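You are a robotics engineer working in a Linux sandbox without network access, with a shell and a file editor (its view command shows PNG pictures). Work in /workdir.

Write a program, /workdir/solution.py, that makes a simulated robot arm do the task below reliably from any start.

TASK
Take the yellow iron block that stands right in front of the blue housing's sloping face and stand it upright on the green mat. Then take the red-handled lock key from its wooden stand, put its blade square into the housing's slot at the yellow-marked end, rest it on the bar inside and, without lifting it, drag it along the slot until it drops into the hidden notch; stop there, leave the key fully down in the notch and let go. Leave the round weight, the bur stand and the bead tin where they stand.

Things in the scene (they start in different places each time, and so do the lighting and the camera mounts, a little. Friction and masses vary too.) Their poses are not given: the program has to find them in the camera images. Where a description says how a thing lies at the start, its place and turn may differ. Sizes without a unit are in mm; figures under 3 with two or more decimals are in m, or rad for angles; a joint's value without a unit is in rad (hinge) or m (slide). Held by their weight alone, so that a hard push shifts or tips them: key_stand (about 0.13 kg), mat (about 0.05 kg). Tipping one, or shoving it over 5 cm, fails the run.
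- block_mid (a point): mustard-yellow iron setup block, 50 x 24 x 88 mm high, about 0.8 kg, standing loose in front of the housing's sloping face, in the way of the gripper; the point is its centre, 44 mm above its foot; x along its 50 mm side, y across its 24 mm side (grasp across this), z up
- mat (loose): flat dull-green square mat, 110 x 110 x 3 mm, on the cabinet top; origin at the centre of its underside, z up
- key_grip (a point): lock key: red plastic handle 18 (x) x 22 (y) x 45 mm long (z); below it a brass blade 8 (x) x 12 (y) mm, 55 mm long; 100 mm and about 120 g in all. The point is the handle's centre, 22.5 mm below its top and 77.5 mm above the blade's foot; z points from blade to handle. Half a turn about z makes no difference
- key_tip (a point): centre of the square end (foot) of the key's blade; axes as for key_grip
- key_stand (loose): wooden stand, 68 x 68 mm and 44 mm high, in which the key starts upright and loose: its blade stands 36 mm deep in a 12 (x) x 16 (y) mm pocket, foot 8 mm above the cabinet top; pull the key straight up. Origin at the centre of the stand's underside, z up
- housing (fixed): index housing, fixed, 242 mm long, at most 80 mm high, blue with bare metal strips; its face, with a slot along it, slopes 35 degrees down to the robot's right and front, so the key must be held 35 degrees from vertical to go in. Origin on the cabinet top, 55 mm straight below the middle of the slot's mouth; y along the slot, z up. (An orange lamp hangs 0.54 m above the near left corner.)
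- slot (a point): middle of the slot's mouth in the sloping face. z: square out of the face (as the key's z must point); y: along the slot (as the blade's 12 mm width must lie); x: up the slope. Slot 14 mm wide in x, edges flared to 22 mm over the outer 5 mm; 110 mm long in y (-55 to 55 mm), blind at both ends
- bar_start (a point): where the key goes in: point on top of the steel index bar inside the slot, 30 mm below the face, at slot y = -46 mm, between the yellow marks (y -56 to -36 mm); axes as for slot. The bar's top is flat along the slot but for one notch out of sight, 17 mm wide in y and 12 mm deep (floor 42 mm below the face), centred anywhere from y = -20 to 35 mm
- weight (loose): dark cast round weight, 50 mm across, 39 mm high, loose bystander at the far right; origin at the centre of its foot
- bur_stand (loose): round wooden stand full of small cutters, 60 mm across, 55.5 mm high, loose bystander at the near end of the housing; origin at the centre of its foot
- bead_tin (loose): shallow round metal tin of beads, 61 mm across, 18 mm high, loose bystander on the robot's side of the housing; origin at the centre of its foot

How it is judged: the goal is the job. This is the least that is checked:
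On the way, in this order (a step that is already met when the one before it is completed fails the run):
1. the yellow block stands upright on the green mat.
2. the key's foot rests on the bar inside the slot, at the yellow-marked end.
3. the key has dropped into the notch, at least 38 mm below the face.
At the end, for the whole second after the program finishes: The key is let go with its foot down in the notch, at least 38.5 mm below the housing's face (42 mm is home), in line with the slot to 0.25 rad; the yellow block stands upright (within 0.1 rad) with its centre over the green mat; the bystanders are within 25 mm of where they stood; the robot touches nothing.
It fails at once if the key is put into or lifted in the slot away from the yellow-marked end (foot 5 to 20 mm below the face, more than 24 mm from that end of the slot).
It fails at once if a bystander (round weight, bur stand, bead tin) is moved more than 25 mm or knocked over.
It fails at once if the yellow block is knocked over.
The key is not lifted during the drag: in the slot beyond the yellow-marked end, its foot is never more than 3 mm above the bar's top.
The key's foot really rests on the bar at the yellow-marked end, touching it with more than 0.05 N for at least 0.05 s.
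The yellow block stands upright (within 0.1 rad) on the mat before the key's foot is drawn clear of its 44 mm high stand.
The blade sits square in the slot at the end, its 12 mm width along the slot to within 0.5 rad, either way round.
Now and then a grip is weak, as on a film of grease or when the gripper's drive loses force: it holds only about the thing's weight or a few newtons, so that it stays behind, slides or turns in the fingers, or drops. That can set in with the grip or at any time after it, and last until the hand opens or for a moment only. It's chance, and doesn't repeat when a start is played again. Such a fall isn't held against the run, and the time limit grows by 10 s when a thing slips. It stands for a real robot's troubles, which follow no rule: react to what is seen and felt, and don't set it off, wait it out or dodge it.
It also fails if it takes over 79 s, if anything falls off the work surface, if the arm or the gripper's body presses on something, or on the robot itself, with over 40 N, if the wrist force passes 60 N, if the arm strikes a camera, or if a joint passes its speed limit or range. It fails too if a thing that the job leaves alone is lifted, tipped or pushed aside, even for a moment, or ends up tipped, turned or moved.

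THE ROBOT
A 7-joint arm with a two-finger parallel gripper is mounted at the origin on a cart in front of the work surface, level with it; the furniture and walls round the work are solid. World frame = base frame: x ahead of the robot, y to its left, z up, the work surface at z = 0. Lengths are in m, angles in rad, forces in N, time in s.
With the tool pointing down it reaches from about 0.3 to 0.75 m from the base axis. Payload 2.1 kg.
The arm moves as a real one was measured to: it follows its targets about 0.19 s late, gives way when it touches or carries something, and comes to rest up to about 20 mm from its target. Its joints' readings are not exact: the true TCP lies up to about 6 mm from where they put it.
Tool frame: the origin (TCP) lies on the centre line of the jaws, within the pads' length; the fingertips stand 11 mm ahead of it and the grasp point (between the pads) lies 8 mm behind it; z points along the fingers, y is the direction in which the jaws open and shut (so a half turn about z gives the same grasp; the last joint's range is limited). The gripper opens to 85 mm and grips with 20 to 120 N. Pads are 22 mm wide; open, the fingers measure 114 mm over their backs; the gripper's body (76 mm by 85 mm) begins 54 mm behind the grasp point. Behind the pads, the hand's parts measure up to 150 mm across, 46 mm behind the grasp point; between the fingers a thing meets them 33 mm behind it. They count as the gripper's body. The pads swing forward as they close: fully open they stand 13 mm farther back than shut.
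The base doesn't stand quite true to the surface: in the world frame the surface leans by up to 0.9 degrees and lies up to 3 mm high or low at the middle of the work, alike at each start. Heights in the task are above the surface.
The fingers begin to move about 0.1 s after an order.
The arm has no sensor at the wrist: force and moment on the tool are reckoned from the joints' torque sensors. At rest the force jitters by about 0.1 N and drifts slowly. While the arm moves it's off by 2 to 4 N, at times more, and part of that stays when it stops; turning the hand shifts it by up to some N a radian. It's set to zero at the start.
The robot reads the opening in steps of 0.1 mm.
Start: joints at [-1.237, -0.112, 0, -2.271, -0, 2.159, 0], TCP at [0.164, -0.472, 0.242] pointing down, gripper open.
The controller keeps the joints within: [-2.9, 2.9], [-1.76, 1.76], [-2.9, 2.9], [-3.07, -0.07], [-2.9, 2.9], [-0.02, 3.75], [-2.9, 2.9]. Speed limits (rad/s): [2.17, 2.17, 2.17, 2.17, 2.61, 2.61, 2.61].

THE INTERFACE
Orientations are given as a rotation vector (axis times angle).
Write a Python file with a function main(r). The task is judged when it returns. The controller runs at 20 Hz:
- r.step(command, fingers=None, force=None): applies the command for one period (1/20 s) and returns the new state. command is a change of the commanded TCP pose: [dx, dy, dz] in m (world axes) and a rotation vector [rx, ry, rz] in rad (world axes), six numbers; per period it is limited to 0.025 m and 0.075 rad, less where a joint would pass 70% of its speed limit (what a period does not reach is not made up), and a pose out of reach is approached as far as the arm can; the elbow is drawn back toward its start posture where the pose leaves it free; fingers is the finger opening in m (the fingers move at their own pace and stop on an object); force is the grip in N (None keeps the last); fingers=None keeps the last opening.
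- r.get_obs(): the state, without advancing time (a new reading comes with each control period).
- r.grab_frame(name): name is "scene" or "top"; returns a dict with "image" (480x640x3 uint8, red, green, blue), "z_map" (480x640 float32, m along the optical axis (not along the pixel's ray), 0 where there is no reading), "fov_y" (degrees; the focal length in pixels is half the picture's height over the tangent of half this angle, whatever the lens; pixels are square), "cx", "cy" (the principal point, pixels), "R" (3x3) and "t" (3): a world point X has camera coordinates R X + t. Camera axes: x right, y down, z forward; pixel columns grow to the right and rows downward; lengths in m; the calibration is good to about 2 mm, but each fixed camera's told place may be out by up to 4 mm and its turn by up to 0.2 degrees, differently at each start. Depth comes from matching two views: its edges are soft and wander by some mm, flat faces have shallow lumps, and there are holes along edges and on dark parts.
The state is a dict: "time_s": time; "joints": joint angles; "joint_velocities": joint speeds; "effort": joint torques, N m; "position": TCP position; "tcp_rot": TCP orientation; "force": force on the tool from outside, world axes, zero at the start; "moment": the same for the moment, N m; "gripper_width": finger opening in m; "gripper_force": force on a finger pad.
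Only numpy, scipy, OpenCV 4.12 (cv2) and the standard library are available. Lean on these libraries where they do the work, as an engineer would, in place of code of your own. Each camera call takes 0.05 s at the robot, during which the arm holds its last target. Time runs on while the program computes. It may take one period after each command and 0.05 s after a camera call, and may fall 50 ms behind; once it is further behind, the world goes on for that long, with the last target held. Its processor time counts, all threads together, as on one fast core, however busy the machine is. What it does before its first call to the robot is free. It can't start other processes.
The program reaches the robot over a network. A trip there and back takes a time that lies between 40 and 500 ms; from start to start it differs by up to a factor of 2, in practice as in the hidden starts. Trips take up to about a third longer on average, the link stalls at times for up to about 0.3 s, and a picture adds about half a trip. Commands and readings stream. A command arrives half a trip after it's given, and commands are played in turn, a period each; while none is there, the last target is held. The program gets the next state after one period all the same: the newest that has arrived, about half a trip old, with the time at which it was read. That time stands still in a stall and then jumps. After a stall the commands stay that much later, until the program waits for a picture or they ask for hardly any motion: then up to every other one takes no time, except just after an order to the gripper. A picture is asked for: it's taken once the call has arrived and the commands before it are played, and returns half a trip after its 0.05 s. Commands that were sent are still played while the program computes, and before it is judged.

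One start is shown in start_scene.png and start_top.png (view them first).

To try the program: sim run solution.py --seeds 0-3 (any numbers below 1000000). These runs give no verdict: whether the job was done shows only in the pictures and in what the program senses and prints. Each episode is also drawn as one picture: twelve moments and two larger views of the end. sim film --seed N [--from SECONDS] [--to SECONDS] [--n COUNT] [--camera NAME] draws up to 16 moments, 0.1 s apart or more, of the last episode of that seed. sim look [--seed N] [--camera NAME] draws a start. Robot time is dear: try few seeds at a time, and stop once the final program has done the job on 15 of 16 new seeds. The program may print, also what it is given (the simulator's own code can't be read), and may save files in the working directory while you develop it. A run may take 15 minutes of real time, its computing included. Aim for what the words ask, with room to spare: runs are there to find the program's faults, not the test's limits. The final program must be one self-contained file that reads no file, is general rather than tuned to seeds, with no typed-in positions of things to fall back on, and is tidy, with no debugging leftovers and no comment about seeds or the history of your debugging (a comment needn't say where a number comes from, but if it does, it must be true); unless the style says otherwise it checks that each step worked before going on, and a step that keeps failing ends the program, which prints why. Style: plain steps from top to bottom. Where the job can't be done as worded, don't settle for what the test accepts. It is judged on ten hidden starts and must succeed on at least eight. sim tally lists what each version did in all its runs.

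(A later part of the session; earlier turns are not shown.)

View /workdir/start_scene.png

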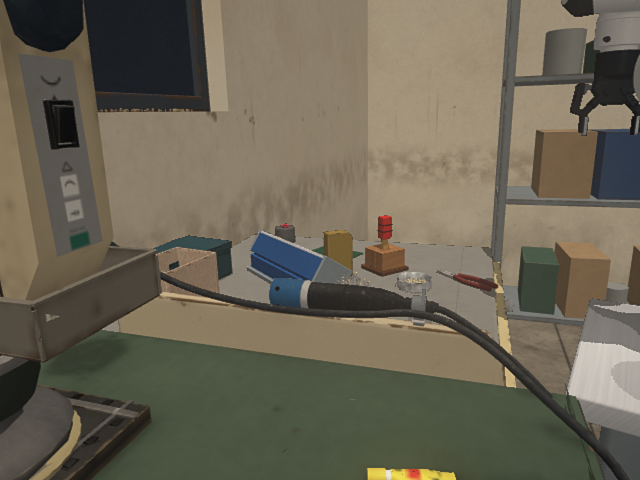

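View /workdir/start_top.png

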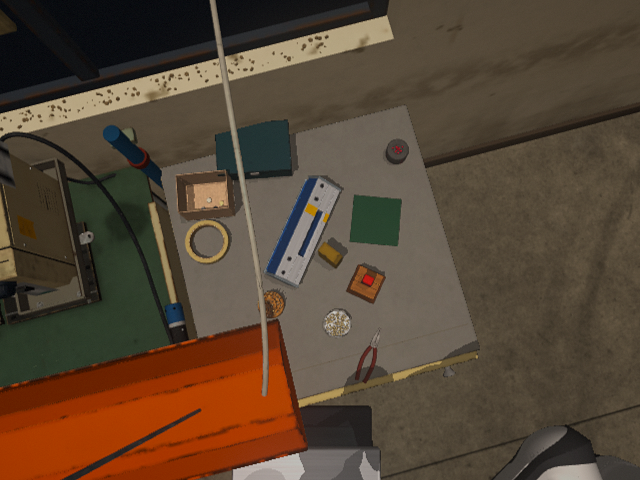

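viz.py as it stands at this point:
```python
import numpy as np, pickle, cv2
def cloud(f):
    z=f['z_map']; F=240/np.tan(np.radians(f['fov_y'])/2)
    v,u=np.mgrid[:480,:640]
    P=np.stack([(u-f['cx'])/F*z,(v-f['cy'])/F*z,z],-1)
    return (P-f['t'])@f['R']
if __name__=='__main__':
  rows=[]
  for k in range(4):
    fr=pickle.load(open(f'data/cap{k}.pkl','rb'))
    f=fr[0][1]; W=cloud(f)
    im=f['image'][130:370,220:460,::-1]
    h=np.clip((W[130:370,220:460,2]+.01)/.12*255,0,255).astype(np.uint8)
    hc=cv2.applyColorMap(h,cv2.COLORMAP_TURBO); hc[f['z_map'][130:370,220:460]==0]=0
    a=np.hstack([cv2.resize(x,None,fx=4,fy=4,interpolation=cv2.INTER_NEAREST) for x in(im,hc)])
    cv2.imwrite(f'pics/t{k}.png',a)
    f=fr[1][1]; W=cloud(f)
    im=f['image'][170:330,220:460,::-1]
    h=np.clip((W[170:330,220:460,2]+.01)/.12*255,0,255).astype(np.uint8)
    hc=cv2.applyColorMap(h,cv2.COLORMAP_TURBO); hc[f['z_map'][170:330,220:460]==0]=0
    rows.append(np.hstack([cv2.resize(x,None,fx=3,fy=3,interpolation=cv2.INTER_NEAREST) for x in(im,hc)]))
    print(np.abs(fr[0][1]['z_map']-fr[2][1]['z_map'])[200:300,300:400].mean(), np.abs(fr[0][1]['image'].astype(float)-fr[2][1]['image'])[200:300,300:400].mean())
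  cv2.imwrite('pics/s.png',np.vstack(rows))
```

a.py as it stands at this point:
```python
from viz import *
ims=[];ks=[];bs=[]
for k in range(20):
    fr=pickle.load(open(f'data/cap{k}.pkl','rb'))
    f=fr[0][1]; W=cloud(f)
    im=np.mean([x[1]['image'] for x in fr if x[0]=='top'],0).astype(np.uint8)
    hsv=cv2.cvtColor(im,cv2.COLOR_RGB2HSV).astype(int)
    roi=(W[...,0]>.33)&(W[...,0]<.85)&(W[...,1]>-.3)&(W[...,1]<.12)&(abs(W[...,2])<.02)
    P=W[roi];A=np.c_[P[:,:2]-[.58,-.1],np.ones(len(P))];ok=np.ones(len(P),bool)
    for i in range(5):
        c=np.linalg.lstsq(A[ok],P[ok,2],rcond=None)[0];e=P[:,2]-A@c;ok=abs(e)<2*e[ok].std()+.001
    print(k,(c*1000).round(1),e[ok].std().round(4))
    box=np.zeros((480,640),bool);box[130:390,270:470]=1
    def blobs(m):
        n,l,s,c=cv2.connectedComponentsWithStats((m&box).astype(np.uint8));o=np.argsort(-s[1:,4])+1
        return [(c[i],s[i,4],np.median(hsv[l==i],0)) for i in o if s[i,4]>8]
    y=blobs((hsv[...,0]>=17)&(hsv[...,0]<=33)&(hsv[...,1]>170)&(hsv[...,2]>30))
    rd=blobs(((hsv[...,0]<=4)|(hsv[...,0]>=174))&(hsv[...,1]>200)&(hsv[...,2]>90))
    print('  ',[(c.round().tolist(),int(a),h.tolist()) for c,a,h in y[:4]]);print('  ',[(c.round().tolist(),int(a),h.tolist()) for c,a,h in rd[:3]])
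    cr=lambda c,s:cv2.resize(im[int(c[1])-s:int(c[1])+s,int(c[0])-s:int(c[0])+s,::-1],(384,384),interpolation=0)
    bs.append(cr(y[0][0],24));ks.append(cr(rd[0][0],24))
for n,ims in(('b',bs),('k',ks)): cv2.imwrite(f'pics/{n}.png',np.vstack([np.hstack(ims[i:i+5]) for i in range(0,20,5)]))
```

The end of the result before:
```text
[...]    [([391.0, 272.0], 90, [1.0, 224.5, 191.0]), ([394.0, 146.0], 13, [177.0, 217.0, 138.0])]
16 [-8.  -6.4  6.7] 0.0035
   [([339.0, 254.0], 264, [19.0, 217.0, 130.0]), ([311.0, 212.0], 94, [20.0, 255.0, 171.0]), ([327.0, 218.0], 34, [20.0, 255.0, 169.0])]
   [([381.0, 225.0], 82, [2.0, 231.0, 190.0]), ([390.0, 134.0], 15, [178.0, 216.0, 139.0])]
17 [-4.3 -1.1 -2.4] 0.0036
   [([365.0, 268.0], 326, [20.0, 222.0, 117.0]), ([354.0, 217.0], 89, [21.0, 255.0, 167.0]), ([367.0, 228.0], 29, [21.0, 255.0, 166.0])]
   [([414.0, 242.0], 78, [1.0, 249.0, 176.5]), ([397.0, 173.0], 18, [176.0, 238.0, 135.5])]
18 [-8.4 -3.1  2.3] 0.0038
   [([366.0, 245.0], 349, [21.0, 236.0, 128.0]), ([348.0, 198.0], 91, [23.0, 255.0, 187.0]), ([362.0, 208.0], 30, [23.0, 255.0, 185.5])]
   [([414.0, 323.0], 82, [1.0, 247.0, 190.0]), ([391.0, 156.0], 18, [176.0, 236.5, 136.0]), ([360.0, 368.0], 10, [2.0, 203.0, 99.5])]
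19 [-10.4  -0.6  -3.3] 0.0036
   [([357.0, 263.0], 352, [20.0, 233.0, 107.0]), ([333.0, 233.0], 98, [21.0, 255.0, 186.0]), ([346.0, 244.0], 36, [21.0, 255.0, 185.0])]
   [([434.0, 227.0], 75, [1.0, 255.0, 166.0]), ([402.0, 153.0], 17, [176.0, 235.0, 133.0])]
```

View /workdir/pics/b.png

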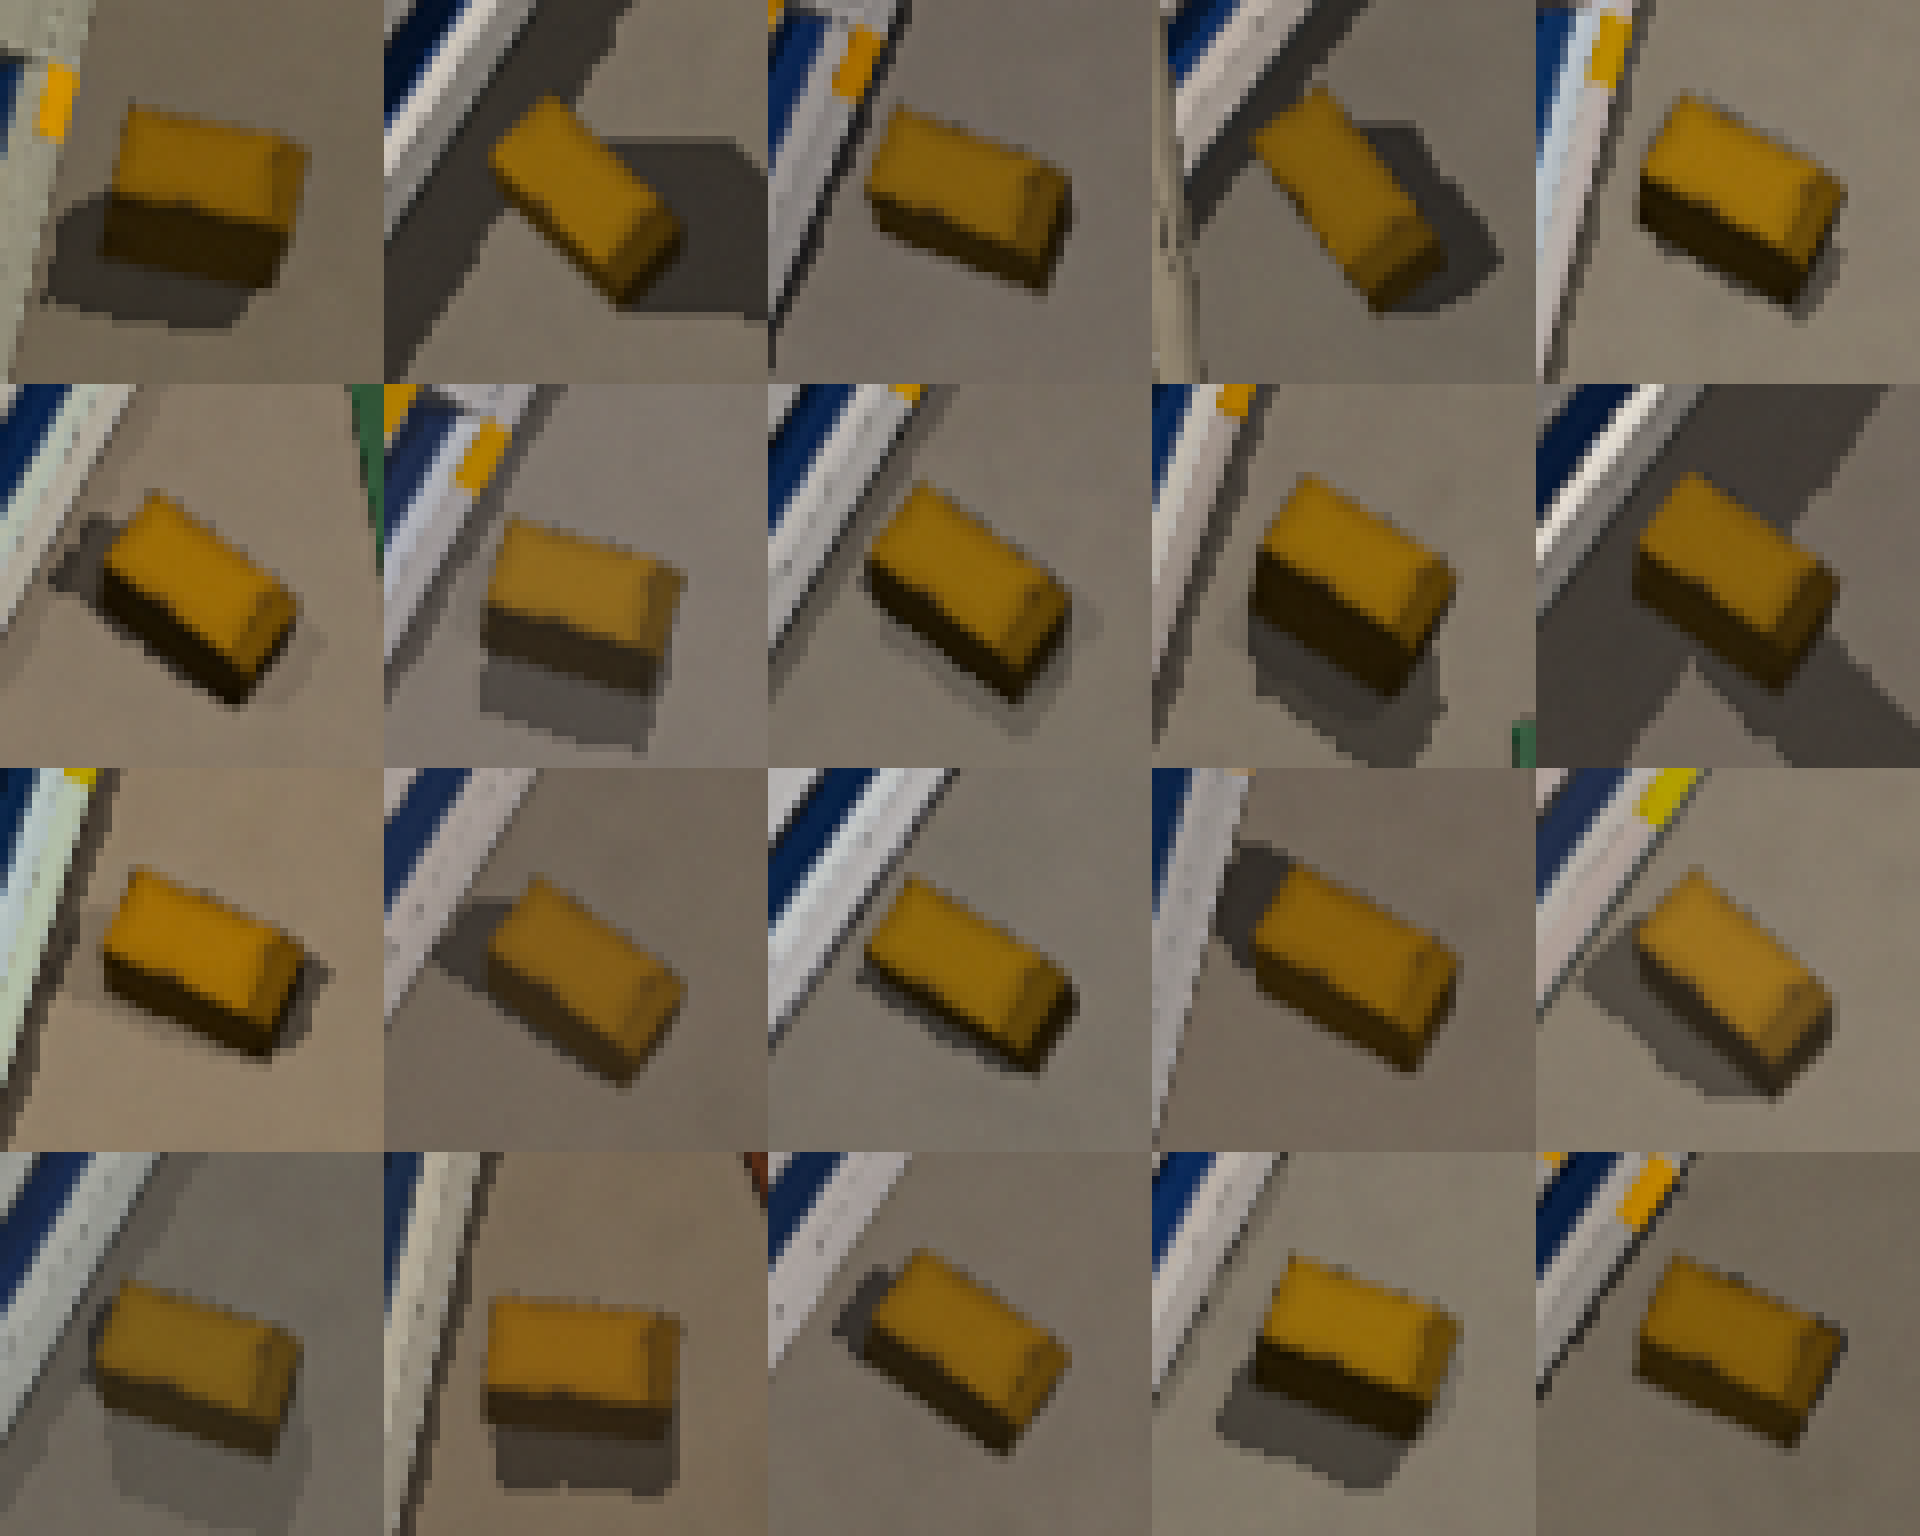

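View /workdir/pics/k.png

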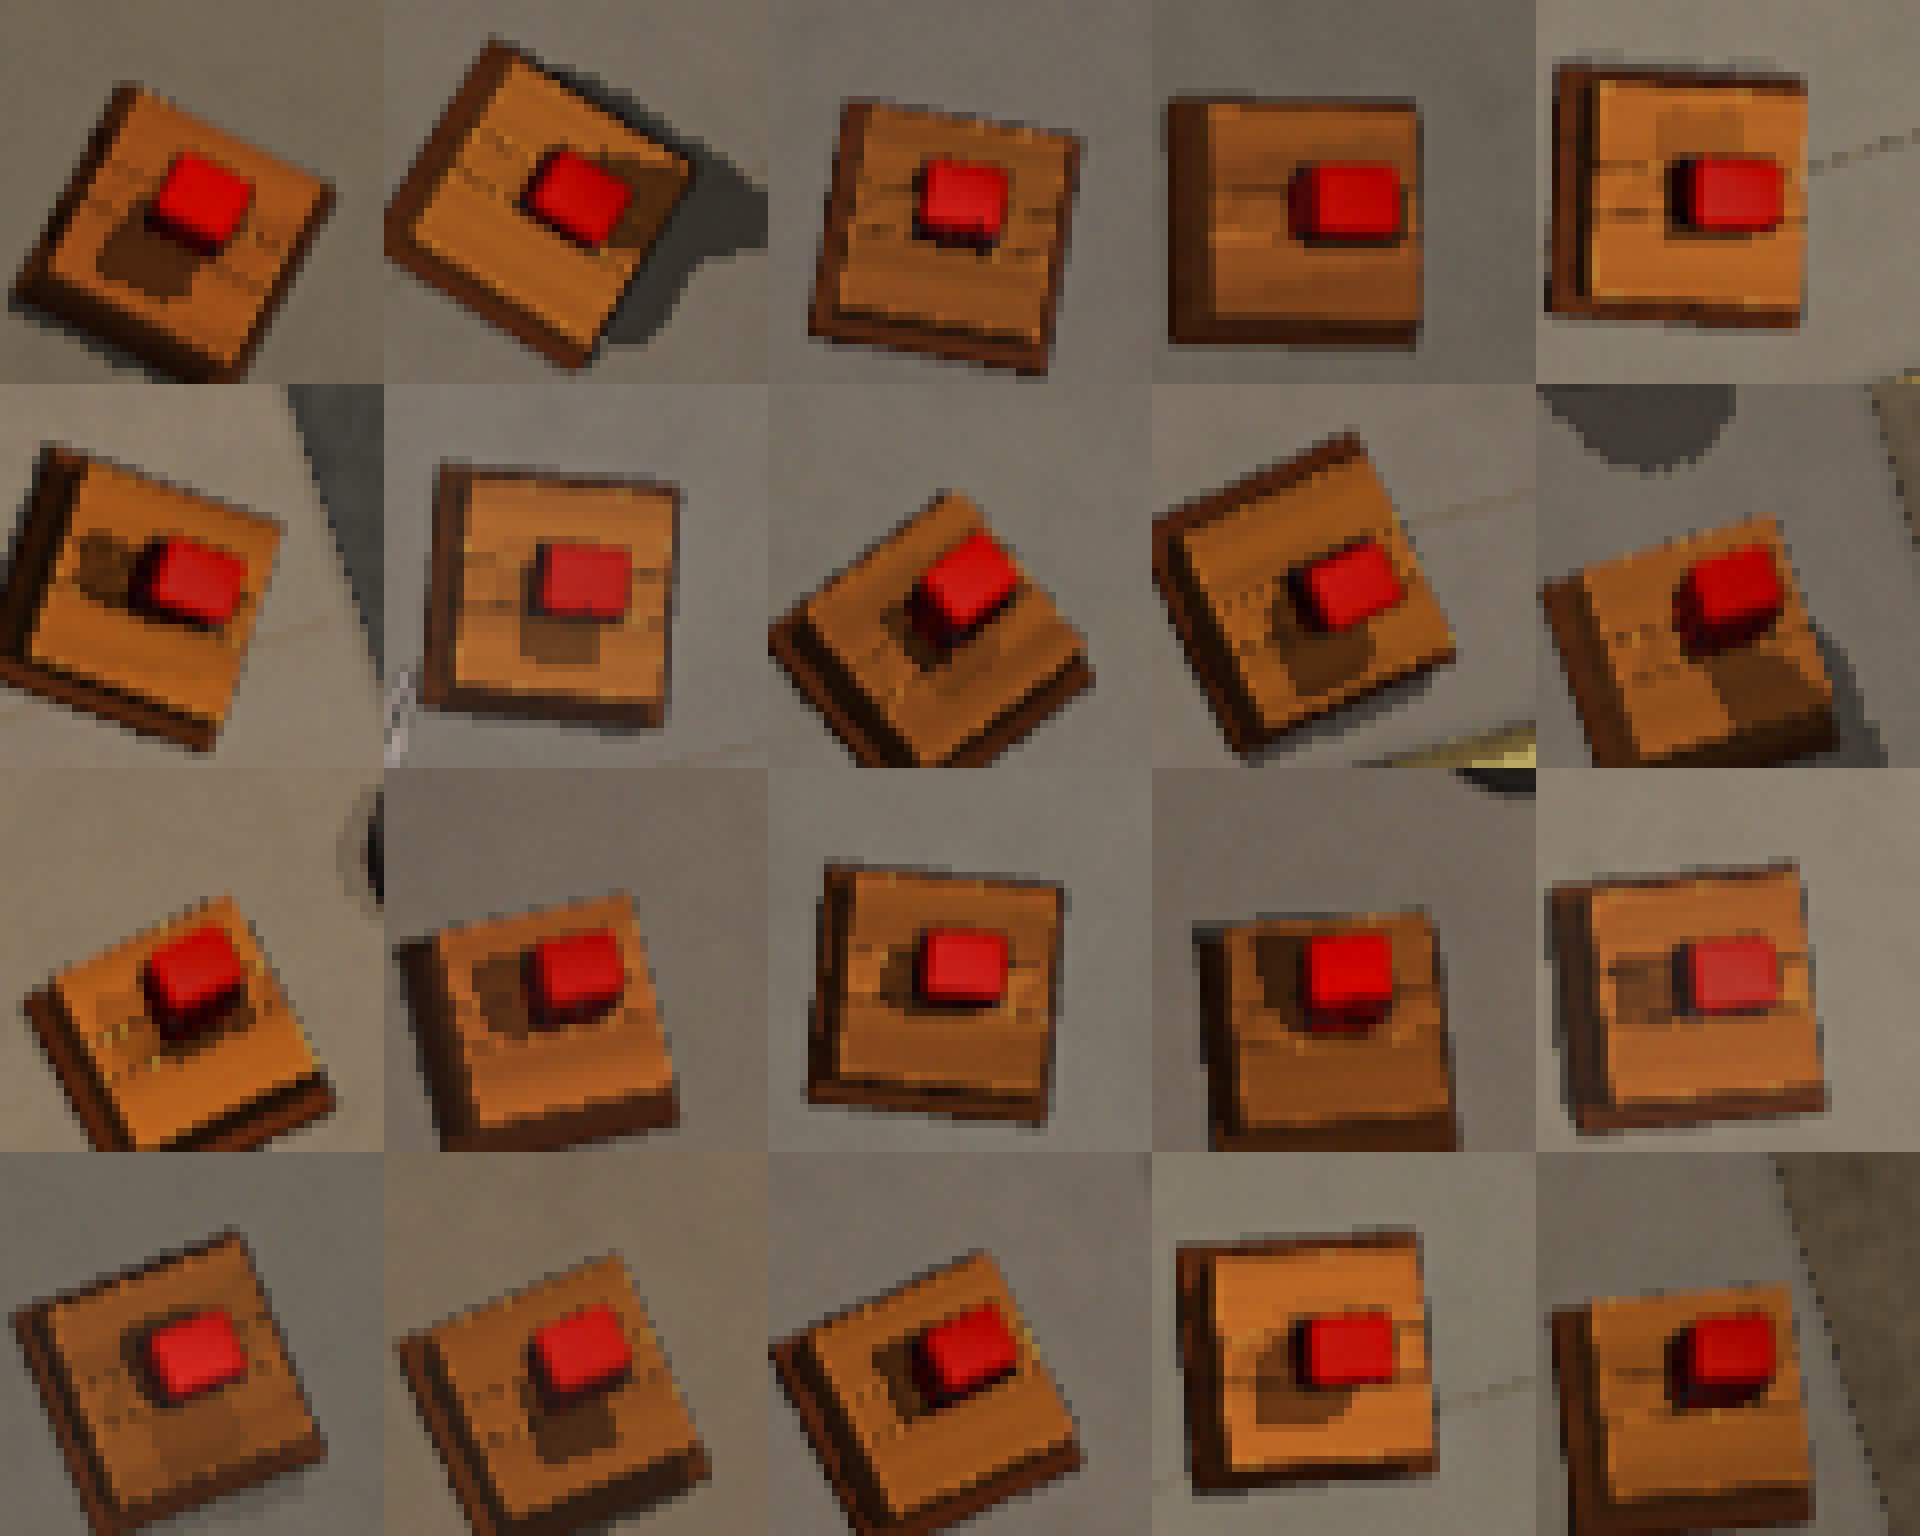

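```bash
cd /workdir; cat > a.py <<'E'
from viz import *
from scipy.optimize import least_squares
s,c=np.sin(np.radians(35)),np.cos(np.radians(35))
def frame(p):
    y=np.array([np.cos(p[2]),np.sin(p[2]),0]);h=np.array([y[1],-y[0],0])
    x=c*h+[0,0,s];return np.array([p[0],p[1],.055]),np.c_[x,y,np.cross(x,y)]
def proj(f,X):
    F=240/np.tan(np.radians(f['fov_y'])/2);C=X@f['R'].T+f['t'];return C[...,:2]/C[...,2:]*F+[f['cx'],f['cy']]
def back(f,uv,z):
    F=240/np.tan(np.radians(f['fov_y'])/2);uv=np.atleast_2d(uv);d=np.c_[(uv-[f['cx'],f['cy']])/F,np.ones(len(uv))]@f['R'];o=-f['R'].T@f['t'];return o+d*((z-o[2])/d[:,2:])
yy,xx=np.mgrid[-.135:.135:.0005,.07:-.06:-.0005]
def rect(f,im,p):
    o,R=frame(p);uv=proj(f,o+xx[...,None]*R[:,0]+yy[...,None]*R[:,1]).astype(np.float32)
    return cv2.remap(im,uv[...,0],uv[...,1],cv2.INTER_CUBIC)
D=[]
for k in range(20):
    fr=pickle.load(open(f'data/cap{k}.pkl','rb'));f=fr[0][1];im=f['image'];hsv=cv2.cvtColor(im,cv2.COLOR_RGB2HSV).astype(int)
    box=np.zeros((480,640),bool);box[130:390,230:470]=1
    n,l,st,ce=cv2.connectedComponentsWithStats((box&(hsv[...,0]>=17)&(hsv[...,0]<=33)&(hsv[...,1]>170)&(hsv[...,2]>30)).astype(np.uint8));o=np.argsort(-st[1:,4])+1
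    a=back(f,ce[o[1]],.067)[0];b=back(f,ce[o[2]],.046)[0];h=a-b;yaw=np.arctan2(h[1],h[0])+np.pi/2
    m=b+(a-b)*.42+.046*np.array([np.cos(yaw),np.sin(yaw),0]);D.append([f,im,np.array([m[0],m[1],yaw])])
for it in range(3):
    T=np.median([rect(*d) for d in D],0).astype(np.float32)
    M=(abs(yy)<.118)&(xx<.042)&(xx>-.022)
    nm=lambda a:(a[M][::7]/np.median(a[M])).ravel()
    for d in D:
        imf=d[1].astype(np.float32)
        d[2]=least_squares(lambda p:nm(rect(d[0],imf,p))-nm(T),d[2],diff_step=None,x_scale=[.001,.001,.01],loss='soft_l1',f_scale=.1,jac=lambda p:np.stack([(nm(rect(d[0],imf,p+e))-nm(rect(d[0],imf,p-e)))/2/e.sum() for e in np.diag([.0005,.0005,.005])],1)).x
R=[rect(*d) for d in D];T=np.median(R,0).astype(np.uint8)
big=cv2.resize(T[...,::-1],None,fx=2,fy=2)
for x in range(-50,70,10): u=int((70-x)*4);big[:12,u]=255;cv2.putText(big,str(x),(u-10,24),0,.4,(255,255,255))
for y in range(-130,135,10): v=int((135+y)*4);big[v,:12]=255;cv2.putText(big,str(y),(14,v+4),0,.4,(255,255,255))
cv2.imwrite('pics/r.png',np.hstack([big,np.vstack([np.hstack(R[:5]),np.hstack(R[5:10])])[...,::-1]]))
print(np.array([d[2] for d in D]).round(4))
g=T.astype(float)
print('across y=10');print([(round(xx[0,i]*1000,1),g[280:320,i].mean(0).round().tolist()) for i in range(20,220,2)])
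def cen(w,x0,x1,y0,y1):
    m=(xx>x0)&(xx<x1)&(yy>y0)&(yy<y1);w=np.clip(w,0,None)*m;return [round(float((w*a).sum()/w.sum()*1000),2) for a in(xx,yy)],w.sum()/w.max()*.25
ye=g[...,0]-g[...,2]-20
print(cen(ye,0,.04,-.07,-.02),cen(ye,-.04,0,-.07,-.02))
for y in(-.107,-.075,.075,.107):print(cen(110-g[...,0],.008,.028,y-.008,y+.008))
E
python a.py
```

View /workdir/pics/r.png

```text
[[ 0.6565 -0.0716  2.8831]
 [ 0.571   0.0084  2.5369]
 [ 0.5843  0.0479  2.7383]
 [ 0.5832  0.061   2.5063]
 [ 0.6104 -0.0417  2.8512]
 [ 0.6272 -0.063   2.6173]
 [ 0.5901 -0.0491  2.6556]
 [ 0.6167  0.0074  2.5962]
 [ 0.6589 -0.0768  2.8134]
 [ 0.6194 -0.0585  2.5107]
 [ 0.5757  0.0119  2.819 ]
 [ 0.6133 -0.05    2.5626]
 [ 0.5726  0.0547  2.5734]
 [ 0.5936 -0.0066  2.8498]
 [ 0.5769  0.0073  2.5268]
 [ 0.6331 -0.0325  2.6064]
 [ 0.5863 -0.0201  2.886 ]
 [ 0.5975 -0.0993  2.5301]
 [ 0.6263 -0.0868  2.6431]
 [ 0.5572 -0.0388  2.5388]]
across y=10
[(np.float64(60.0), [16.0, 44.0, 80.0]), (np.float64(59.0), [14.0, 41.0, 76.0]), (np.float64(58.0), [15.0, 41.0, 73.0]), (np.float64(57.0), [15.0, 41.0, 73.0]), (np.float64(56.0), [15.0, 41.0, 74.0]), (np.float64(55.0), [15.0, 41.0, 75.0]), (np.float64(54.0), [15.0, 41.0, 75.0]), (np.float64(53.0), [14.0, 41.0, 75.0]), (np.float64(52.0), [14.0, 41.0, 75.0]), (np.float64(51.0), [15.0, 41.0, 75.0]), (np.float64(50.0), [15.0, 41.0, 75.0]), (np.float64(49.0), [15.0, 41.0, 75.0]), (np.float64(48.0), [14.0, 41.0, 76.0]), (np.float64(47.0), [14.0, 40.0, 75.0]), (np.float64(46.0), [12.0, 39.0, 75.0]), (np.float64(45.0), [10.0, 37.0, 73.0]), (np.float64(44.0), [11.0, 37.0, 73.0]), (np.float64(43.0), [19.0, 41.0, 75.0]), (np.float64(42.0), [38.0, 54.0, 84.0]), (np.float64(41.0), [69.0, 79.0, 99.0]), (np.float64(40.0), [108.0, 111.0, 118.0]), (np.float64(39.0), [143.0, 139.0, 137.0]), (np.float64(38.0), [163.0, 156.0, 148.0]), (np.float64(37.0), [164.0, 157.0, 149.0]), (np.float64(36.0), [158.0, 152.0, 146.0]), (np.float64(35.0), [156.0, 150.0, 145.0]), (np.float64(34.0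), [157.0, 150.0, 146.0]), (np.float64(33.0), [158.0, 151.0, 145.0]), (np.float64(32.0), [157.0, 151.0, 144.0]), (np.float64(31.0), [156.0, 151.0, 144.0]), (np.float64(30.0), [155.0, 150.0, 143.0]), (np.float64(29.0), [155.0, 148.0, 143.0]), (np.float64(28.0), [155.0, 148.0, 143.0]), (np.float64(27.0), [156.0, 148.0, 143.0]), (np.float64(26.0), [156.0, 148.0, 144.0]), (np.float64(25.0), [157.0, 150.0, 145.0]), (np.float64(24.0), [156.0, 151.0, 145.0]), (np.float64(23.0), [155.0, 150.0, 145.0]), (np.float64(22.0), [156.0, 151.0, 146.0]), (np.float64(21.0), [157.0, 151.0, 146.0]), (np.float64(20.0), [156.0, 150.0, 145.0]), (np.float64(19.0), [156.0, 149.0, 144.0]), (np.float64(18.0), [155.0, 148.0, 143.0]), (np.float64(17.0), [155.0, 149.0, 144.0]), (np.float64(16.0), [155.0, 151.0, 146.0]), (np.float64(15.0), [156.0, 152.0, 147.0]), (np.float64(14.0), [157.0, 153.0, 148.0]), (np.float64(13.0), [160.0, 154.0, 148.0]), (np.float64(12.0), [161.0, 154.0, 147.0]), (np.float64(11.0), [150.0, 144.0, 138.0]), (np.float64(10.0), [121.0, 117.0, 112.0]), (np.float64(9.0), [79.0, 78.0, 79.0]), (np.float64(8.0), [39.0, 45.0, 55.0]), (np.float64(7.0), [14.0, 27.0, 48.0]), (np.float64(6.0), [6.0, 25.0, 52.0]), (np.float64(5.0), [7.0, 30.0, 61.0]), (np.float64(4.0), [10.0, 34.0, 67.0]), (np.float64(3.0), [12.0, 37.0, 69.0]), (np.float64(2.0), [13.0, 37.0, 71.0]), (np.float64(1.0), [12.0, 37.0, 71.0]), (np.float64(0.0), [10.0, 36.0, 72.0]), (np.float64(-1.0), [8.0, 35.0, 71.0]), (np.float64(-2.0), [10.0, 35.0, 70.0]), (np.float64(-3.0), [20.0, 41.0, 73.0]), (np.float64(-4.0), [43.0, 58.0, 85.0]), (np.float64(-5.0), [80.0, 91.0, 108.0]), (np.float64(-6.0), [126.0, 130.0, 138.0]), (np.float64(-7.0), [164.0, 162.0, 159.0]), (np.float64(-8.0), [181.0, 177.0, 167.0]), (np.float64(-9.0), [182.0, 177.0, 166.0]), (np.float64(-10.0), [178.0, 174.0, 164.0]), (np.float64(-11.0), [174.0, 169.0, 161.0]), (np.float64(-12.0), [169.0, 164.0, 157.0]), (np.float64(-13.0), [164.0, 158.0, 151.0]), (np.float64(-14.0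), [156.0, 150.0, 143.0]), (np.float64(-15.0), [152.0, 146.0, 140.0]), (np.float64(-16.0), [153.0, 147.0, 141.0]), (np.float64(-17.0), [156.0, 150.0, 144.0]), (np.float64(-18.0), [157.0, 150.0, 144.0]), (np.float64(-19.0), [158.0, 150.0, 145.0]), (np.float64(-20.0), [158.0, 151.0, 145.0]), (np.float64(-21.0), [154.0, 148.0, 142.0]), (np.float64(-22.0), [139.0, 134.0, 127.0]), (np.float64(-23.0), [111.0, 107.0, 100.0]), (np.float64(-24.0), [82.0, 78.0, 72.0]), (np.float64(-25.0), [67.0, 61.0, 55.0]), (np.float64(-26.0), [71.0, 65.0, 58.0]), (np.float64(-27.0), [84.0, 76.0, 67.0]), (np.float64(-28.0), [92.0, 85.0, 74.0]), (np.float64(-29.0), [99.0, 91.0, 78.0]), (np.float64(-30.0), [105.0, 96.0, 83.0]), (np.float64(-31.0), [110.0, 100.0, 86.0]), (np.float64(-32.0), [113.0, 102.0, 88.0]), (np.float64(-33.0), [113.0, 103.0, 89.0]), (np.float64(-34.0), [115.0, 104.0, 90.0]), (np.float64(-35.0), [116.0, 104.0, 90.0]), (np.float64(-36.0), [115.0, 103.0, 89.0]), (np.float64(-37.0), [115.0, 103.0, 89.0]), (np.float64(-38.0), [115.0, 103.0, 89.0]), (np.float64(-39.0), [115.0, 102.0, 89.0])]
([24.9, -45.6], np.float64(508.25)) ([-19.12, -45.86], np.float64(203.23030303030302))
([24.99, -103.43], np.float64(32.59405940594059))
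([24.68, -71.56], np.float64(33.08009708737864))
([22.48, 72.05], np.float64(39.37244897959184))
([21.88, 104.08], np.float64(38.90196078431372))
```

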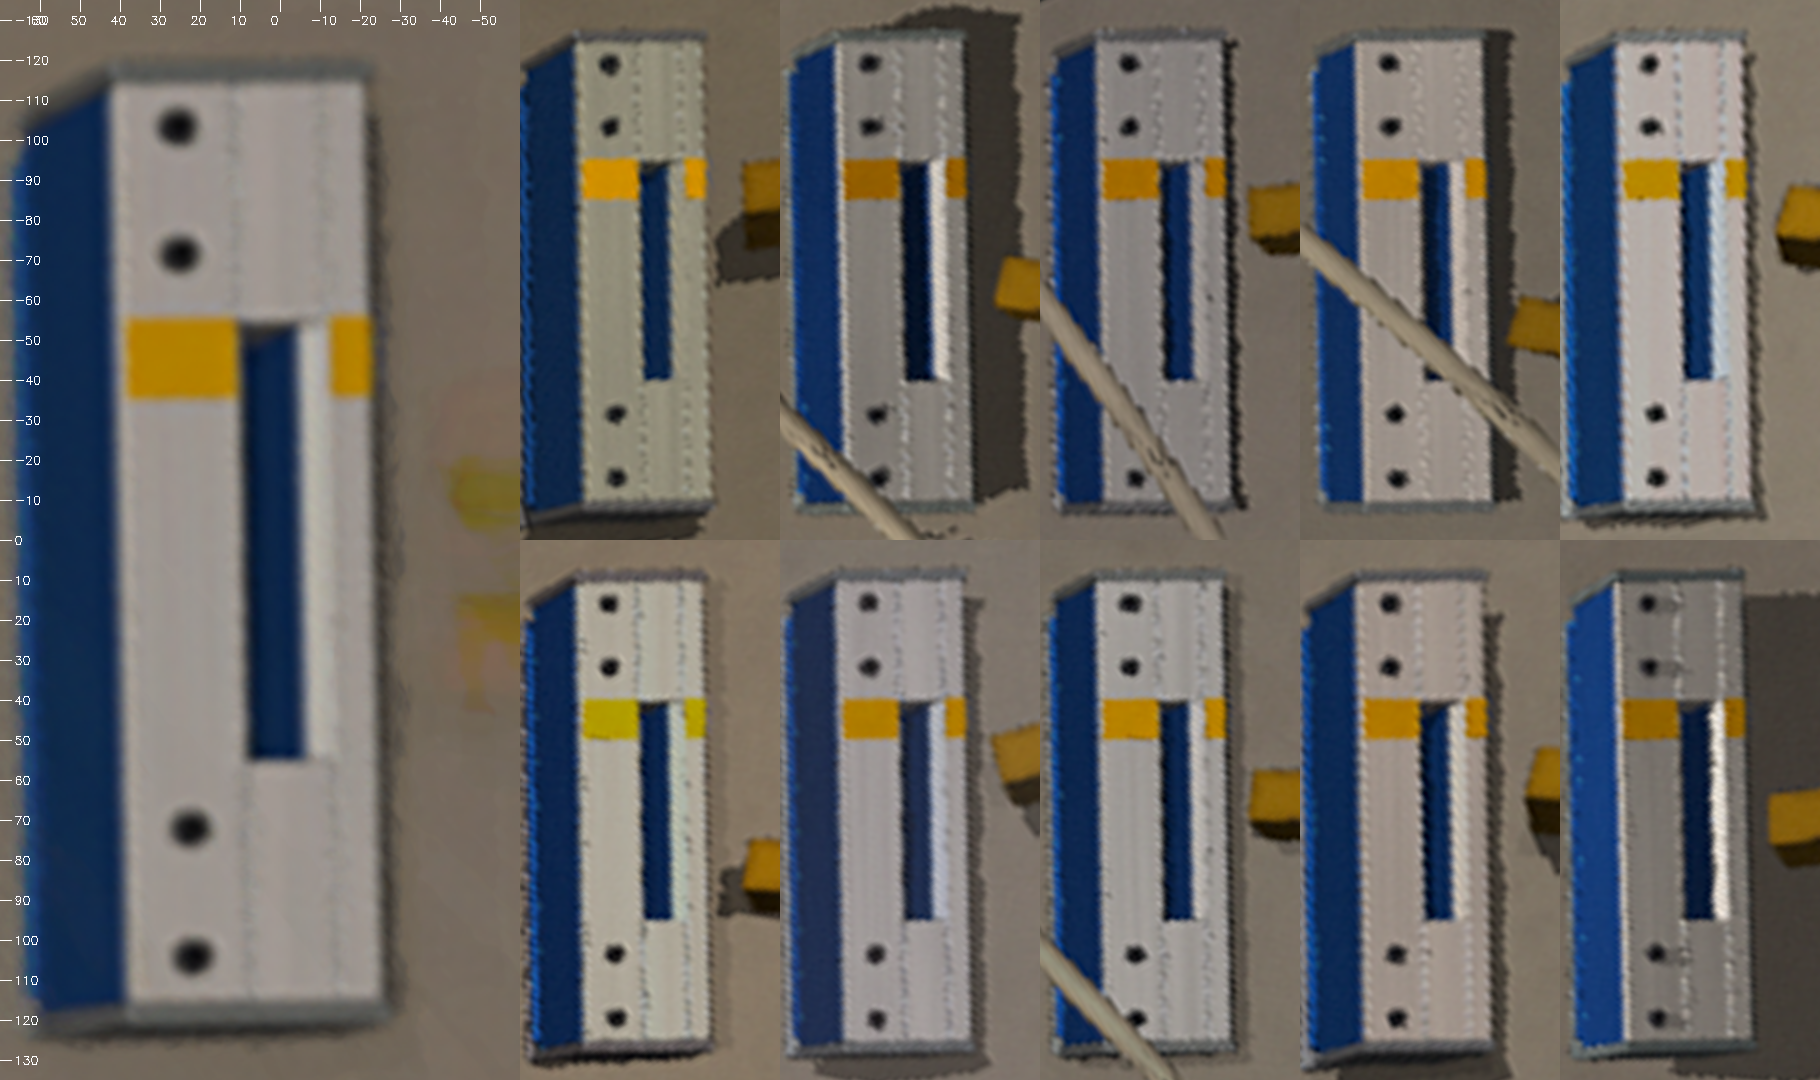

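```bash
cd /workdir; cat > per.py <<'E'
import itertools

import cv2
import numpy as np
from scipy.optimize import least_squares
from scipy.spatial.transform import Rotation as Rot

MM = 1e-3
UP = np.array([0.0, 0.0, 1.0])
SLOPE = np.radians(35)


class Failed(Exception):
    """A step could not be completed."""


def heading(yaw):
    return np.array([np.cos(yaw), np.sin(yaw), 0.0])


def yaw_of(v):
    return np.arctan2(v[1], v[0])


def about_z(yaw):
    return Rot.from_rotvec(yaw * UP).as_matrix()


def box(x, y, z):
    """Corners of a box, from its (low, high) extents in mm."""
    return np.array(list(itertools.product(x, y, z))) * MM


BLOCK = box((-25, 25), (-12, 12), (0, 88))
HANDLE = box((-9, 9), (-11, 11), (55, 100))
BLADE = box((-4, 4), (-6, 6), (0, 55))
STAND = np.vstack([box((-34, 34), (-34, 34), (0, 8)), box((-28, 28), (-28, 28), (8, 44))])
MARKS = [box((12.3, 39.7), (-56, -36), (0, 0)), box((-21.3, -11.6), (-56, -36), (0, 0))]
RIDGE_X = 42.5 * MM


class View:
    """One camera picture with its geometry and colour masks."""

    def __init__(self, frame):
        self.rgb, self.depth = frame["image"], frame["z_map"]
        self.R, self.t = np.asarray(frame["R"]), np.asarray(frame["t"])
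        self.focal = self.rgb.shape[0] / 2 / np.tan(np.radians(frame["fov_y"]) / 2)
        self.centre = np.array([frame["cx"], frame["cy"]])
        self.eye = -self.R.T @ self.t
        h, s, v = cv2.split(cv2.cvtColor(self.rgb, cv2.COLOR_RGB2HSV))
        self.yellow = (h >= 17) & (h <= 33) & (s > 135) & (v > 15)
        self.red = ((h <= 4) | (h >= 172)) & (s > 150) & (v > 40)
        self.wood = ((h <= 17) | (h >= 172)) & (s > 115)
        self.green = (h >= 50) & (h <= 85) & (s > 60) & (v > 20)
        self.blue = (h >= 98) & (h <= 122) & (s > 90)

    def project(self, points):
        c = points @ self.R.T + self.t
        return c[..., :2] / c[..., 2:] * self.focal + self.centre

    def rays(self, pixels):
        flat = (pixels - self.centre) / self.focal
        return np.concatenate([flat, np.ones_like(flat[..., :1])], -1) @ self.R

    def at_height(self, pixels, z):
        d = self.rays(pixels)
        return self.eye + d * (z - self.eye[2]) / d[..., 2:]

    def points(self, pixels):
        """World points of those pixels that have a depth reading."""
        z = self.depth[pixels[:, 1], pixels[:, 0]]
        return self.eye + self.rays(pixels[z > 0]) * z[z > 0, None]

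    def blobs(self, mask, least):
        """Pixels of each patch of the mask that lies on the work surface, largest first."""
        count, labels, stats, _ = cv2.connectedComponentsWithStats(mask.astype(np.uint8))
        found = []
        for i in 1 + np.argsort(-stats[1:, cv2.CC_STAT_AREA]):
            if stats[i, cv2.CC_STAT_AREA] < least:
                break
            pixels = np.argwhere(labels == i)[:, ::-1]
            cloud = self.points(pixels)
            if len(cloud):
                x, y, z = np.median(cloud, axis=0)
                if -0.03 < z < 0.13 and 0.3 < np.hypot(x, y) < 0.82 and y < 0.15:
                    found.append(pixels)
        return found


def cover(view, corners, pixels):
    """How much of each pixel the outline of a convex body covers."""
    outline = view.project(corners)
    hull = outline[cv2.convexHull(outline.astype(np.float32), returnPoints=False).ravel()]
    edges = np.roll(hull, -1, axis=0) - hull
    inward = edges[:, ::-1] * [-1, 1] / np.linalg.norm(edges, axis=1, keepdims=True)
    inside = (pixels @ inward.T - (hull * inward).sum(1)).min(1)
    return 0.5 + 0.5 * np.tanh(inside / 0.6)


def fit_outline(view, blob, corners, z, yaws):
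    """Place, turn and misfit of an upright body at height z whose outline matches a blob."""
    low, high = blob.min(0) - 5, blob.max(0) + 6
    pixels = np.mgrid[low[0]:high[0], low[1]:high[1]].reshape(2, -1).T
    seen = np.zeros(high - low)
    seen[tuple((blob - low).T)] = 1

    def misfit(p):
        return cover(view, corners @ about_z(p[2]).T + [p[0], p[1], z], pixels) - seen.ravel()

    start = view.at_height(blob.mean(0), z + corners[:, 2].mean())
    fits = [least_squares(misfit, [*start[:2], yaw], x_scale=[MM, MM, 0.05], max_nfev=15) for yaw in yaws]
    best = min(fits, key=lambda fit: fit.cost)
    return np.array([*best.x[:2], z]), best.x[2], 2 * best.cost / len(blob)


def slot_axes(yaw):
    along = heading(yaw)
    up_slope = np.cos(SLOPE) * heading(yaw - np.pi / 2) + np.sin(SLOPE) * UP
    return np.column_stack([up_slope, along, np.cross(up_slope, along)])


def find_slot(view):
    """Middle and axes of the slot's mouth, from the yellow marks and the face's upper edge."""
    near_blue = cv2.dilate(view.blue.astype(np.uint8), np.ones((11, 11), np.uint8))
    marks = [b for b in view.blobs(view.yellow, 18) if len(b) < 170 and near_blue[b[:, 1], b[:, 0]].any()]
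    centres = [m.mean(0) for m in MARKS]
    heights = [55 * MM + c[0] * np.sin(SLOPE) for c in centres]
    for pair in itertools.combinations(marks, 2):
        upper, lower = (view.at_height(b.mean(0), z) for b, z in zip(pair, heights))
        if abs(np.linalg.norm(upper - lower) - (centres[0][0] - centres[1][0])) < 6 * MM:
            break
    else:
        raise Failed("the housing's yellow marks are not in sight")
    yaw = yaw_of(upper - lower) + np.pi / 2
    blueness = view.rgb[..., 2].astype(np.float32) - view.rgb[..., 0]
    brightness = view.rgb[..., 0].astype(np.float32)
    y, x = np.meshgrid(np.arange(-105, 106, 3) * MM, RIDGE_X + np.arange(-12, 12.1, 0.5) * MM, indexing="ij")
    for _ in range(3):
        axes = slot_axes(yaw)
        middle = (upper - axes @ centres[0] + lower - axes @ centres[1]) / 2
        grid = middle + x[..., None] * axes[:, 0] + y[..., None] * axes[:, 1]
        uv = view.project(grid).astype(np.float32)
        blue, bright = (cv2.remap(a, uv, None, cv2.INTER_LINEAR) for a in (blueness, brightness))
        rows = np.flatnonzero((blue[:, -1] > 20) & (bright[:, 0] > bright[:, -1] + 40))
        if len(rows) < 20:
            raise Failed("the housing's upper edge is not in sight")
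        edge = grid[rows, (bright[rows, :-4] - bright[rows, 4:]).argmax(1) + 2]
        line = cv2.fitLine((edge[:, :2] / MM).astype(np.float32), cv2.DIST_HUBER, 0, 0.01, 0.001).ravel()[:2]
        yaw = yaw_of(line * np.sign(line @ heading(yaw)[:2]))
    return middle, slot_axes(yaw)


def find_mat(view):
    for blob in view.blobs(view.green, 1500):
        _, sides, _ = rect = cv2.minAreaRect(view.at_height(blob, 3 * MM)[:, :2].astype(np.float32) / MM)
        if 95 < min(sides) and max(sides) < 125:
            return np.array([*rect[0], 3]) * MM
    raise Failed("the green mat is not in sight")


def find_block(view, z=0.0):
    """Foot and turn of the upright block."""
    for blob in view.blobs(view.yellow, 200):
        foot, yaw, misfit = fit_outline(view, blob, BLOCK, z, np.arange(3) * np.pi / 3)
        print('  block',len(blob),misfit)
        if misfit < 0.12:
            return foot, yaw
    raise Failed("no upright yellow block is in sight")


def find_key(view):
    """Foot and turn of the key in its stand."""
    for blob in view.blobs(view.red, 50):
        foot, yaw, misfit = fit_outline(view, blob, HANDLE, 8 * MM, [-0.5, 0.5, np.pi / 2])
        print('  key',len(blob),misfit,foot,yaw)
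        top = view.project(foot + 0.1 * UP)
        for stand in view.blobs(view.wood, 600):
            if np.linalg.norm(stand - top, axis=1).min() < 1 and misfit < 0.2:
                outline = cv2.fillConvexPoly(np.zeros(view.red.shape, np.uint8), cv2.convexHull(stand), 1)
                base, turn, m = fit_outline(view, np.argwhere(outline)[:, ::-1], STAND, 0.0, [yaw])
                print('  stand',len(stand),m,(base-foot)*1000,turn-yaw)
                return foot, turn
    raise Failed("the key is not in sight in its stand")
E
cat > a.py <<'E'
from per import *
import pickle,time
for k in range(20):
    fr=pickle.load(open(f'data/cap{k}.pkl','rb'));t=time.time();v=View(fr[0][1])
    print(k)
    try:
        m,A=find_slot(v);mat=find_mat(v);b,by=find_block(v);ky,kyaw=find_key(v)
        print('   slot',m.round(4),round(yaw_of(A[:,1]),3),'mat',mat.round(3),'block',b.round(3),((b-m)@about_z(yaw_of(A[:,1])-np.pi/2)).round(3),round((by-yaw_of(A[:,1]))%np.pi-np.pi/2,2),'key',ky.round(3),round(kyaw,2),round(time.time()-t,2))
    except Failed as e: print('FAIL',e)
E
python a.py
```

```text
0
  block 440 0.029891144011261556
  key 126 1.099412709495143 [ 0.33501196 -0.11086048  0.008     ] 1.854594775850477
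  key 123 1.15374533458383 [ 0.32747085 -0.13274954  0.008     ] 1.8644808151392702
  key 97 0.2097667700500059 [ 0.54401469 -0.15428594  0.008     ] -0.5709710688146685
FAIL the key is not in sight in its stand
1
  block 343 0.02485974030304686
  key 126 1.0564650815811294 [ 0.33922642 -0.11499534  0.008     ] 1.843615960528545
  key 125 1.0738011093054913 [ 0.3323948  -0.13723947  0.008     ] 1.8569936580911275
  key 107 0.1484829976254606 [ 0.39756306 -0.23540885  0.008     ] -0.5414884604052894
  stand 926 0.017074086687269705 [-0.24671008  0.28842036 -8.        ] -0.04608940141579865
   slot [0.5694 0.0065 0.055 ] 2.556 mat [ 0.599 -0.18   0.003] block [ 0.524 -0.034  0.   ] [-0.058  0.015 -0.055] -0.23 key [ 0.398 -0.235  0.008] -0.59 0.36
2
  block 366 0.04567220316139925
  key 118 1.1773320837085692 [ 0.33012777 -0.14176535  0.008     ] 1.8668195691972673
  key 114 1.1495680580452088 [ 0.33664822 -0.11945634  0.008     ] 0.5044364672384405
  key 94 0.19692737629280907 [ 0.53082955 -0.13799326  0.008     ] -0.048041967239163014
  stand 895 0.021215153591863788 [-1.79035565  0.14356874 -8.        ] -0.1350089428749635
   slot [0.5835 0.0464 0.055 ] 2.752 mat [ 0.487 -0.266  0.003] block [ 0.583 -0.014  0.   ] [-0.056 -0.022 -0.055] 0.0 key [ 0.531 -0.138  0.008] -0.18 0.28
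3
  block 331 0.029280457436069107
  key 124 1.1498637741272622 [ 0.33943347 -0.11425543  0.008     ] 1.821389870507361
  key 123 1.1644383471512894 [ 0.33359874 -0.13672254  0.008     ] 0.5320509351866098
  key 119 0.09895636009847612 [ 0.46704962 -0.26585475  0.008     ] 0.030227426565780976
  stand 946 0.022008210481126833 [ 0.14444994 -0.731979   -8.        ] -0.0412824487666716
   slot [0.5816 0.0596 0.055 ] 2.524 mat [ 0.635 -0.162  0.003] block [0.52  0.033 0.   ] [-0.057  0.035 -0.055] -0.3 key [ 0.467 -0.266  0.008] -0.01 0.31
4
  block 403 0.03546876786361563
  key 126 1.1312774796607525 [ 0.33328244 -0.11359441  0.008     ] 1.8270247759302207
  key 119 1.1746187648557167 [ 0.32561649 -0.13527451  0.008     ] 1.8546731404811636
  key 97 0.2794125877780348 [ 0.3908767 -0.2623656  0.008    ] -0.061173475207204314
FAIL the key is not in sight in its stand
5
  block 368 0.050265217802704806
  key 119 1.1109966810015068 [ 0.33492167 -0.11514448  0.008     ] 1.840659993373693
  key 117 1.127093386693983 [ 0.32853436 -0.13683169  0.008     ] 1.8441790961987368
  key 90 0.4142865523538317 [ 0.42395732 -0.30460594  0.008     ] 1.7326195595438838
FAIL the key is not in sight in its stand
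6
  block 254 0.48118954395829877
FAIL no upright yellow block is in sight
7
  block 383 0.039190116875840716
  key 127 1.1232464123861559 [ 0.33917375 -0.11460385  0.008     ] 1.829592512645897
  key 120 1.2096363958274143 [ 0.33160688 -0.13601704  0.008     ] 1.8627184485427328
  key 99 0.35339712447724886 [ 0.67431577 -0.19729131  0.008     ] 0.8291709311207851
FAIL the key is not in sight in its stand
8
  block 423 0.038326961269235106
  key 118 1.158026476844784 [ 0.3332387  -0.13626097  0.008     ] 0.5742839933550588
  key 117 1.1267347703616168 [ 0.34017354 -0.11398221  0.008     ] 0.5225104682982721
  key 91 0.34754033268825335 [ 0.38901781 -0.27054695  0.008     ] 1.7139221519549406
FAIL the key is not in sight in its stand
9
  block 405 0.03527534178313707
  key 129 1.1087860708212791 [ 0.33015042 -0.11657172  0.008     ] 0.5263260677173736
  key 126 1.1532725969212274 [ 0.32498412 -0.13900029  0.008     ] 1.8569408041014739
  key 118 0.248074012627177 [ 0.66098667 -0.22763176  0.008     ] 0.4605805358414118
FAIL the key is not in sight in its stand
10
  block 376 0.030842059883697853
  key 121 1.131911330749048 [ 0.33620167 -0.11663037  0.008     ] 1.8534983237743559
  key 118 1.1847511560329245 [ 0.32728567 -0.13723847  0.008     ] 0.5508636527160347
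  key 97 0.3790914131576423 [ 0.68863485 -0.11881266  0.008     ] -0.2877484403686181
FAIL the key is not in sight in its stand
11
  block 349 0.045516187268563914
  key 109 1.16105668161685 [ 0.33712182 -0.11430022  0.008     ] 1.8305024415600697
  key 108 0.22551672756175573 [ 0.62120439 -0.21179092  0.008     ] 0.38027394095867295
  key 108 1.2107317689650539 [ 0.32972491 -0.13531464  0.008     ] 1.8475607998552448
FAIL the key is not in sight in its stand
12
  block 332 0.0423057353085578
  key 117 1.1205777331540134 [ 0.33628854 -0.11308315  0.008     ] 0.5429361690664906
  key 114 1.1450593662139057 [ 0.32889005 -0.13503146  0.008     ] 1.8203846153305219
  key 89 0.25582141904556815 [ 0.4827053  -0.16721912  0.008     ] 0.23643412318868626
FAIL the key is not in sight in its stand
13
  block 396 0.0305649231610888
  key 120 0.1344874021075202 [ 0.65212187 -0.14777315  0.008     ] -0.08104898194391372
  stand 930 0.023510662842610646 [-1.39473422e-01  1.00139145e-03 -8.00000000e+00] 0.13518605635439057
   slot [ 0.5929 -0.0082  0.055 ] 2.868 mat [ 0.511 -0.194  0.003] block [ 0.568 -0.061  0.   ] [-0.058  0.01  -0.055] -0.27 key [ 0.652 -0.148  0.008] 0.05 0.17
14
  block 296 0.256722564054327
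FAIL no upright yellow block is in sight
15
  block 363 0.05104644838760254
  key 111 1.2239587671583203 [ 0.33077447 -0.13724639  0.008     ] 1.8349409841766091
  key 109 1.1872075019344743 [ 0.33967442 -0.11654809  0.008     ] 1.8150094801228007
  key 102 0.14755734707717505 [ 0.5037658  -0.17232669  0.008     ] 0.3551432728890528
  stand 901 0.017072081244985854 [-0.99370864 -0.50543185 -8.        ] -0.01169907447236962
   slot [ 0.6322 -0.0338  0.055 ] 2.624 mat [ 0.633 -0.25   0.003] block [ 0.571 -0.063  0.   ] [-0.055  0.039 -0.055] 0.19 key [ 0.504 -0.172  0.008] 0.34 0.31
16
  block 1332 0.9851298846148344
  block 350 0.07415492120922966
  key 102 1.3300892944727354 [ 0.33548185 -0.11428356  0.008     ] 1.8601314653105827
  key 101 0.28925021650358557 [ 0.600592   -0.15769734  0.008     ] 0.49612468377744856
  key 100 1.3507992415708674 [ 0.32622518 -0.13475523  0.008     ] 1.8382975719303587
FAIL the key is not in sight in its stand
17
  block 358 0.039610021792124195
  key 111 1.159341247579883 [ 0.3308253  -0.13294281  0.008     ] 0.5564073428954477
  key 110 1.1463528629101587 [ 0.33876486 -0.11210815  0.008     ] 1.8207119854546991
  key 91 0.3714409154676841 [ 0.58459053 -0.23320367  0.008     ] 0.5736189540808876
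FAIL the key is not in sight in its stand
18
  block 381 0.03335903097617006
  key 122 1.1252563585794184 [ 0.32827645 -0.14170929  0.008     ] 0.5595530819747083
  key 116 1.1313557941908774 [ 0.33422253 -0.11899704  0.008     ] 0.5553078318582703
  key 90 0.22180462562730555 [ 0.40201787 -0.22471134  0.008     ] 0.12335327236135211
FAIL the key is not in sight in its stand
19
  block 367 0.03244440123645632
  key 117 1.1305975345941768 [ 0.32849934 -0.13377596  0.008     ] 1.848970122088188
  key 116 1.1003620476628153 [ 0.33676946 -0.11171377  0.008     ] 1.8683601679286677
  key 101 0.34346527260174453 [ 0.6110453 -0.2623727  0.008    ] -0.6678941773892875
FAIL the key is not in sight in its stand
```

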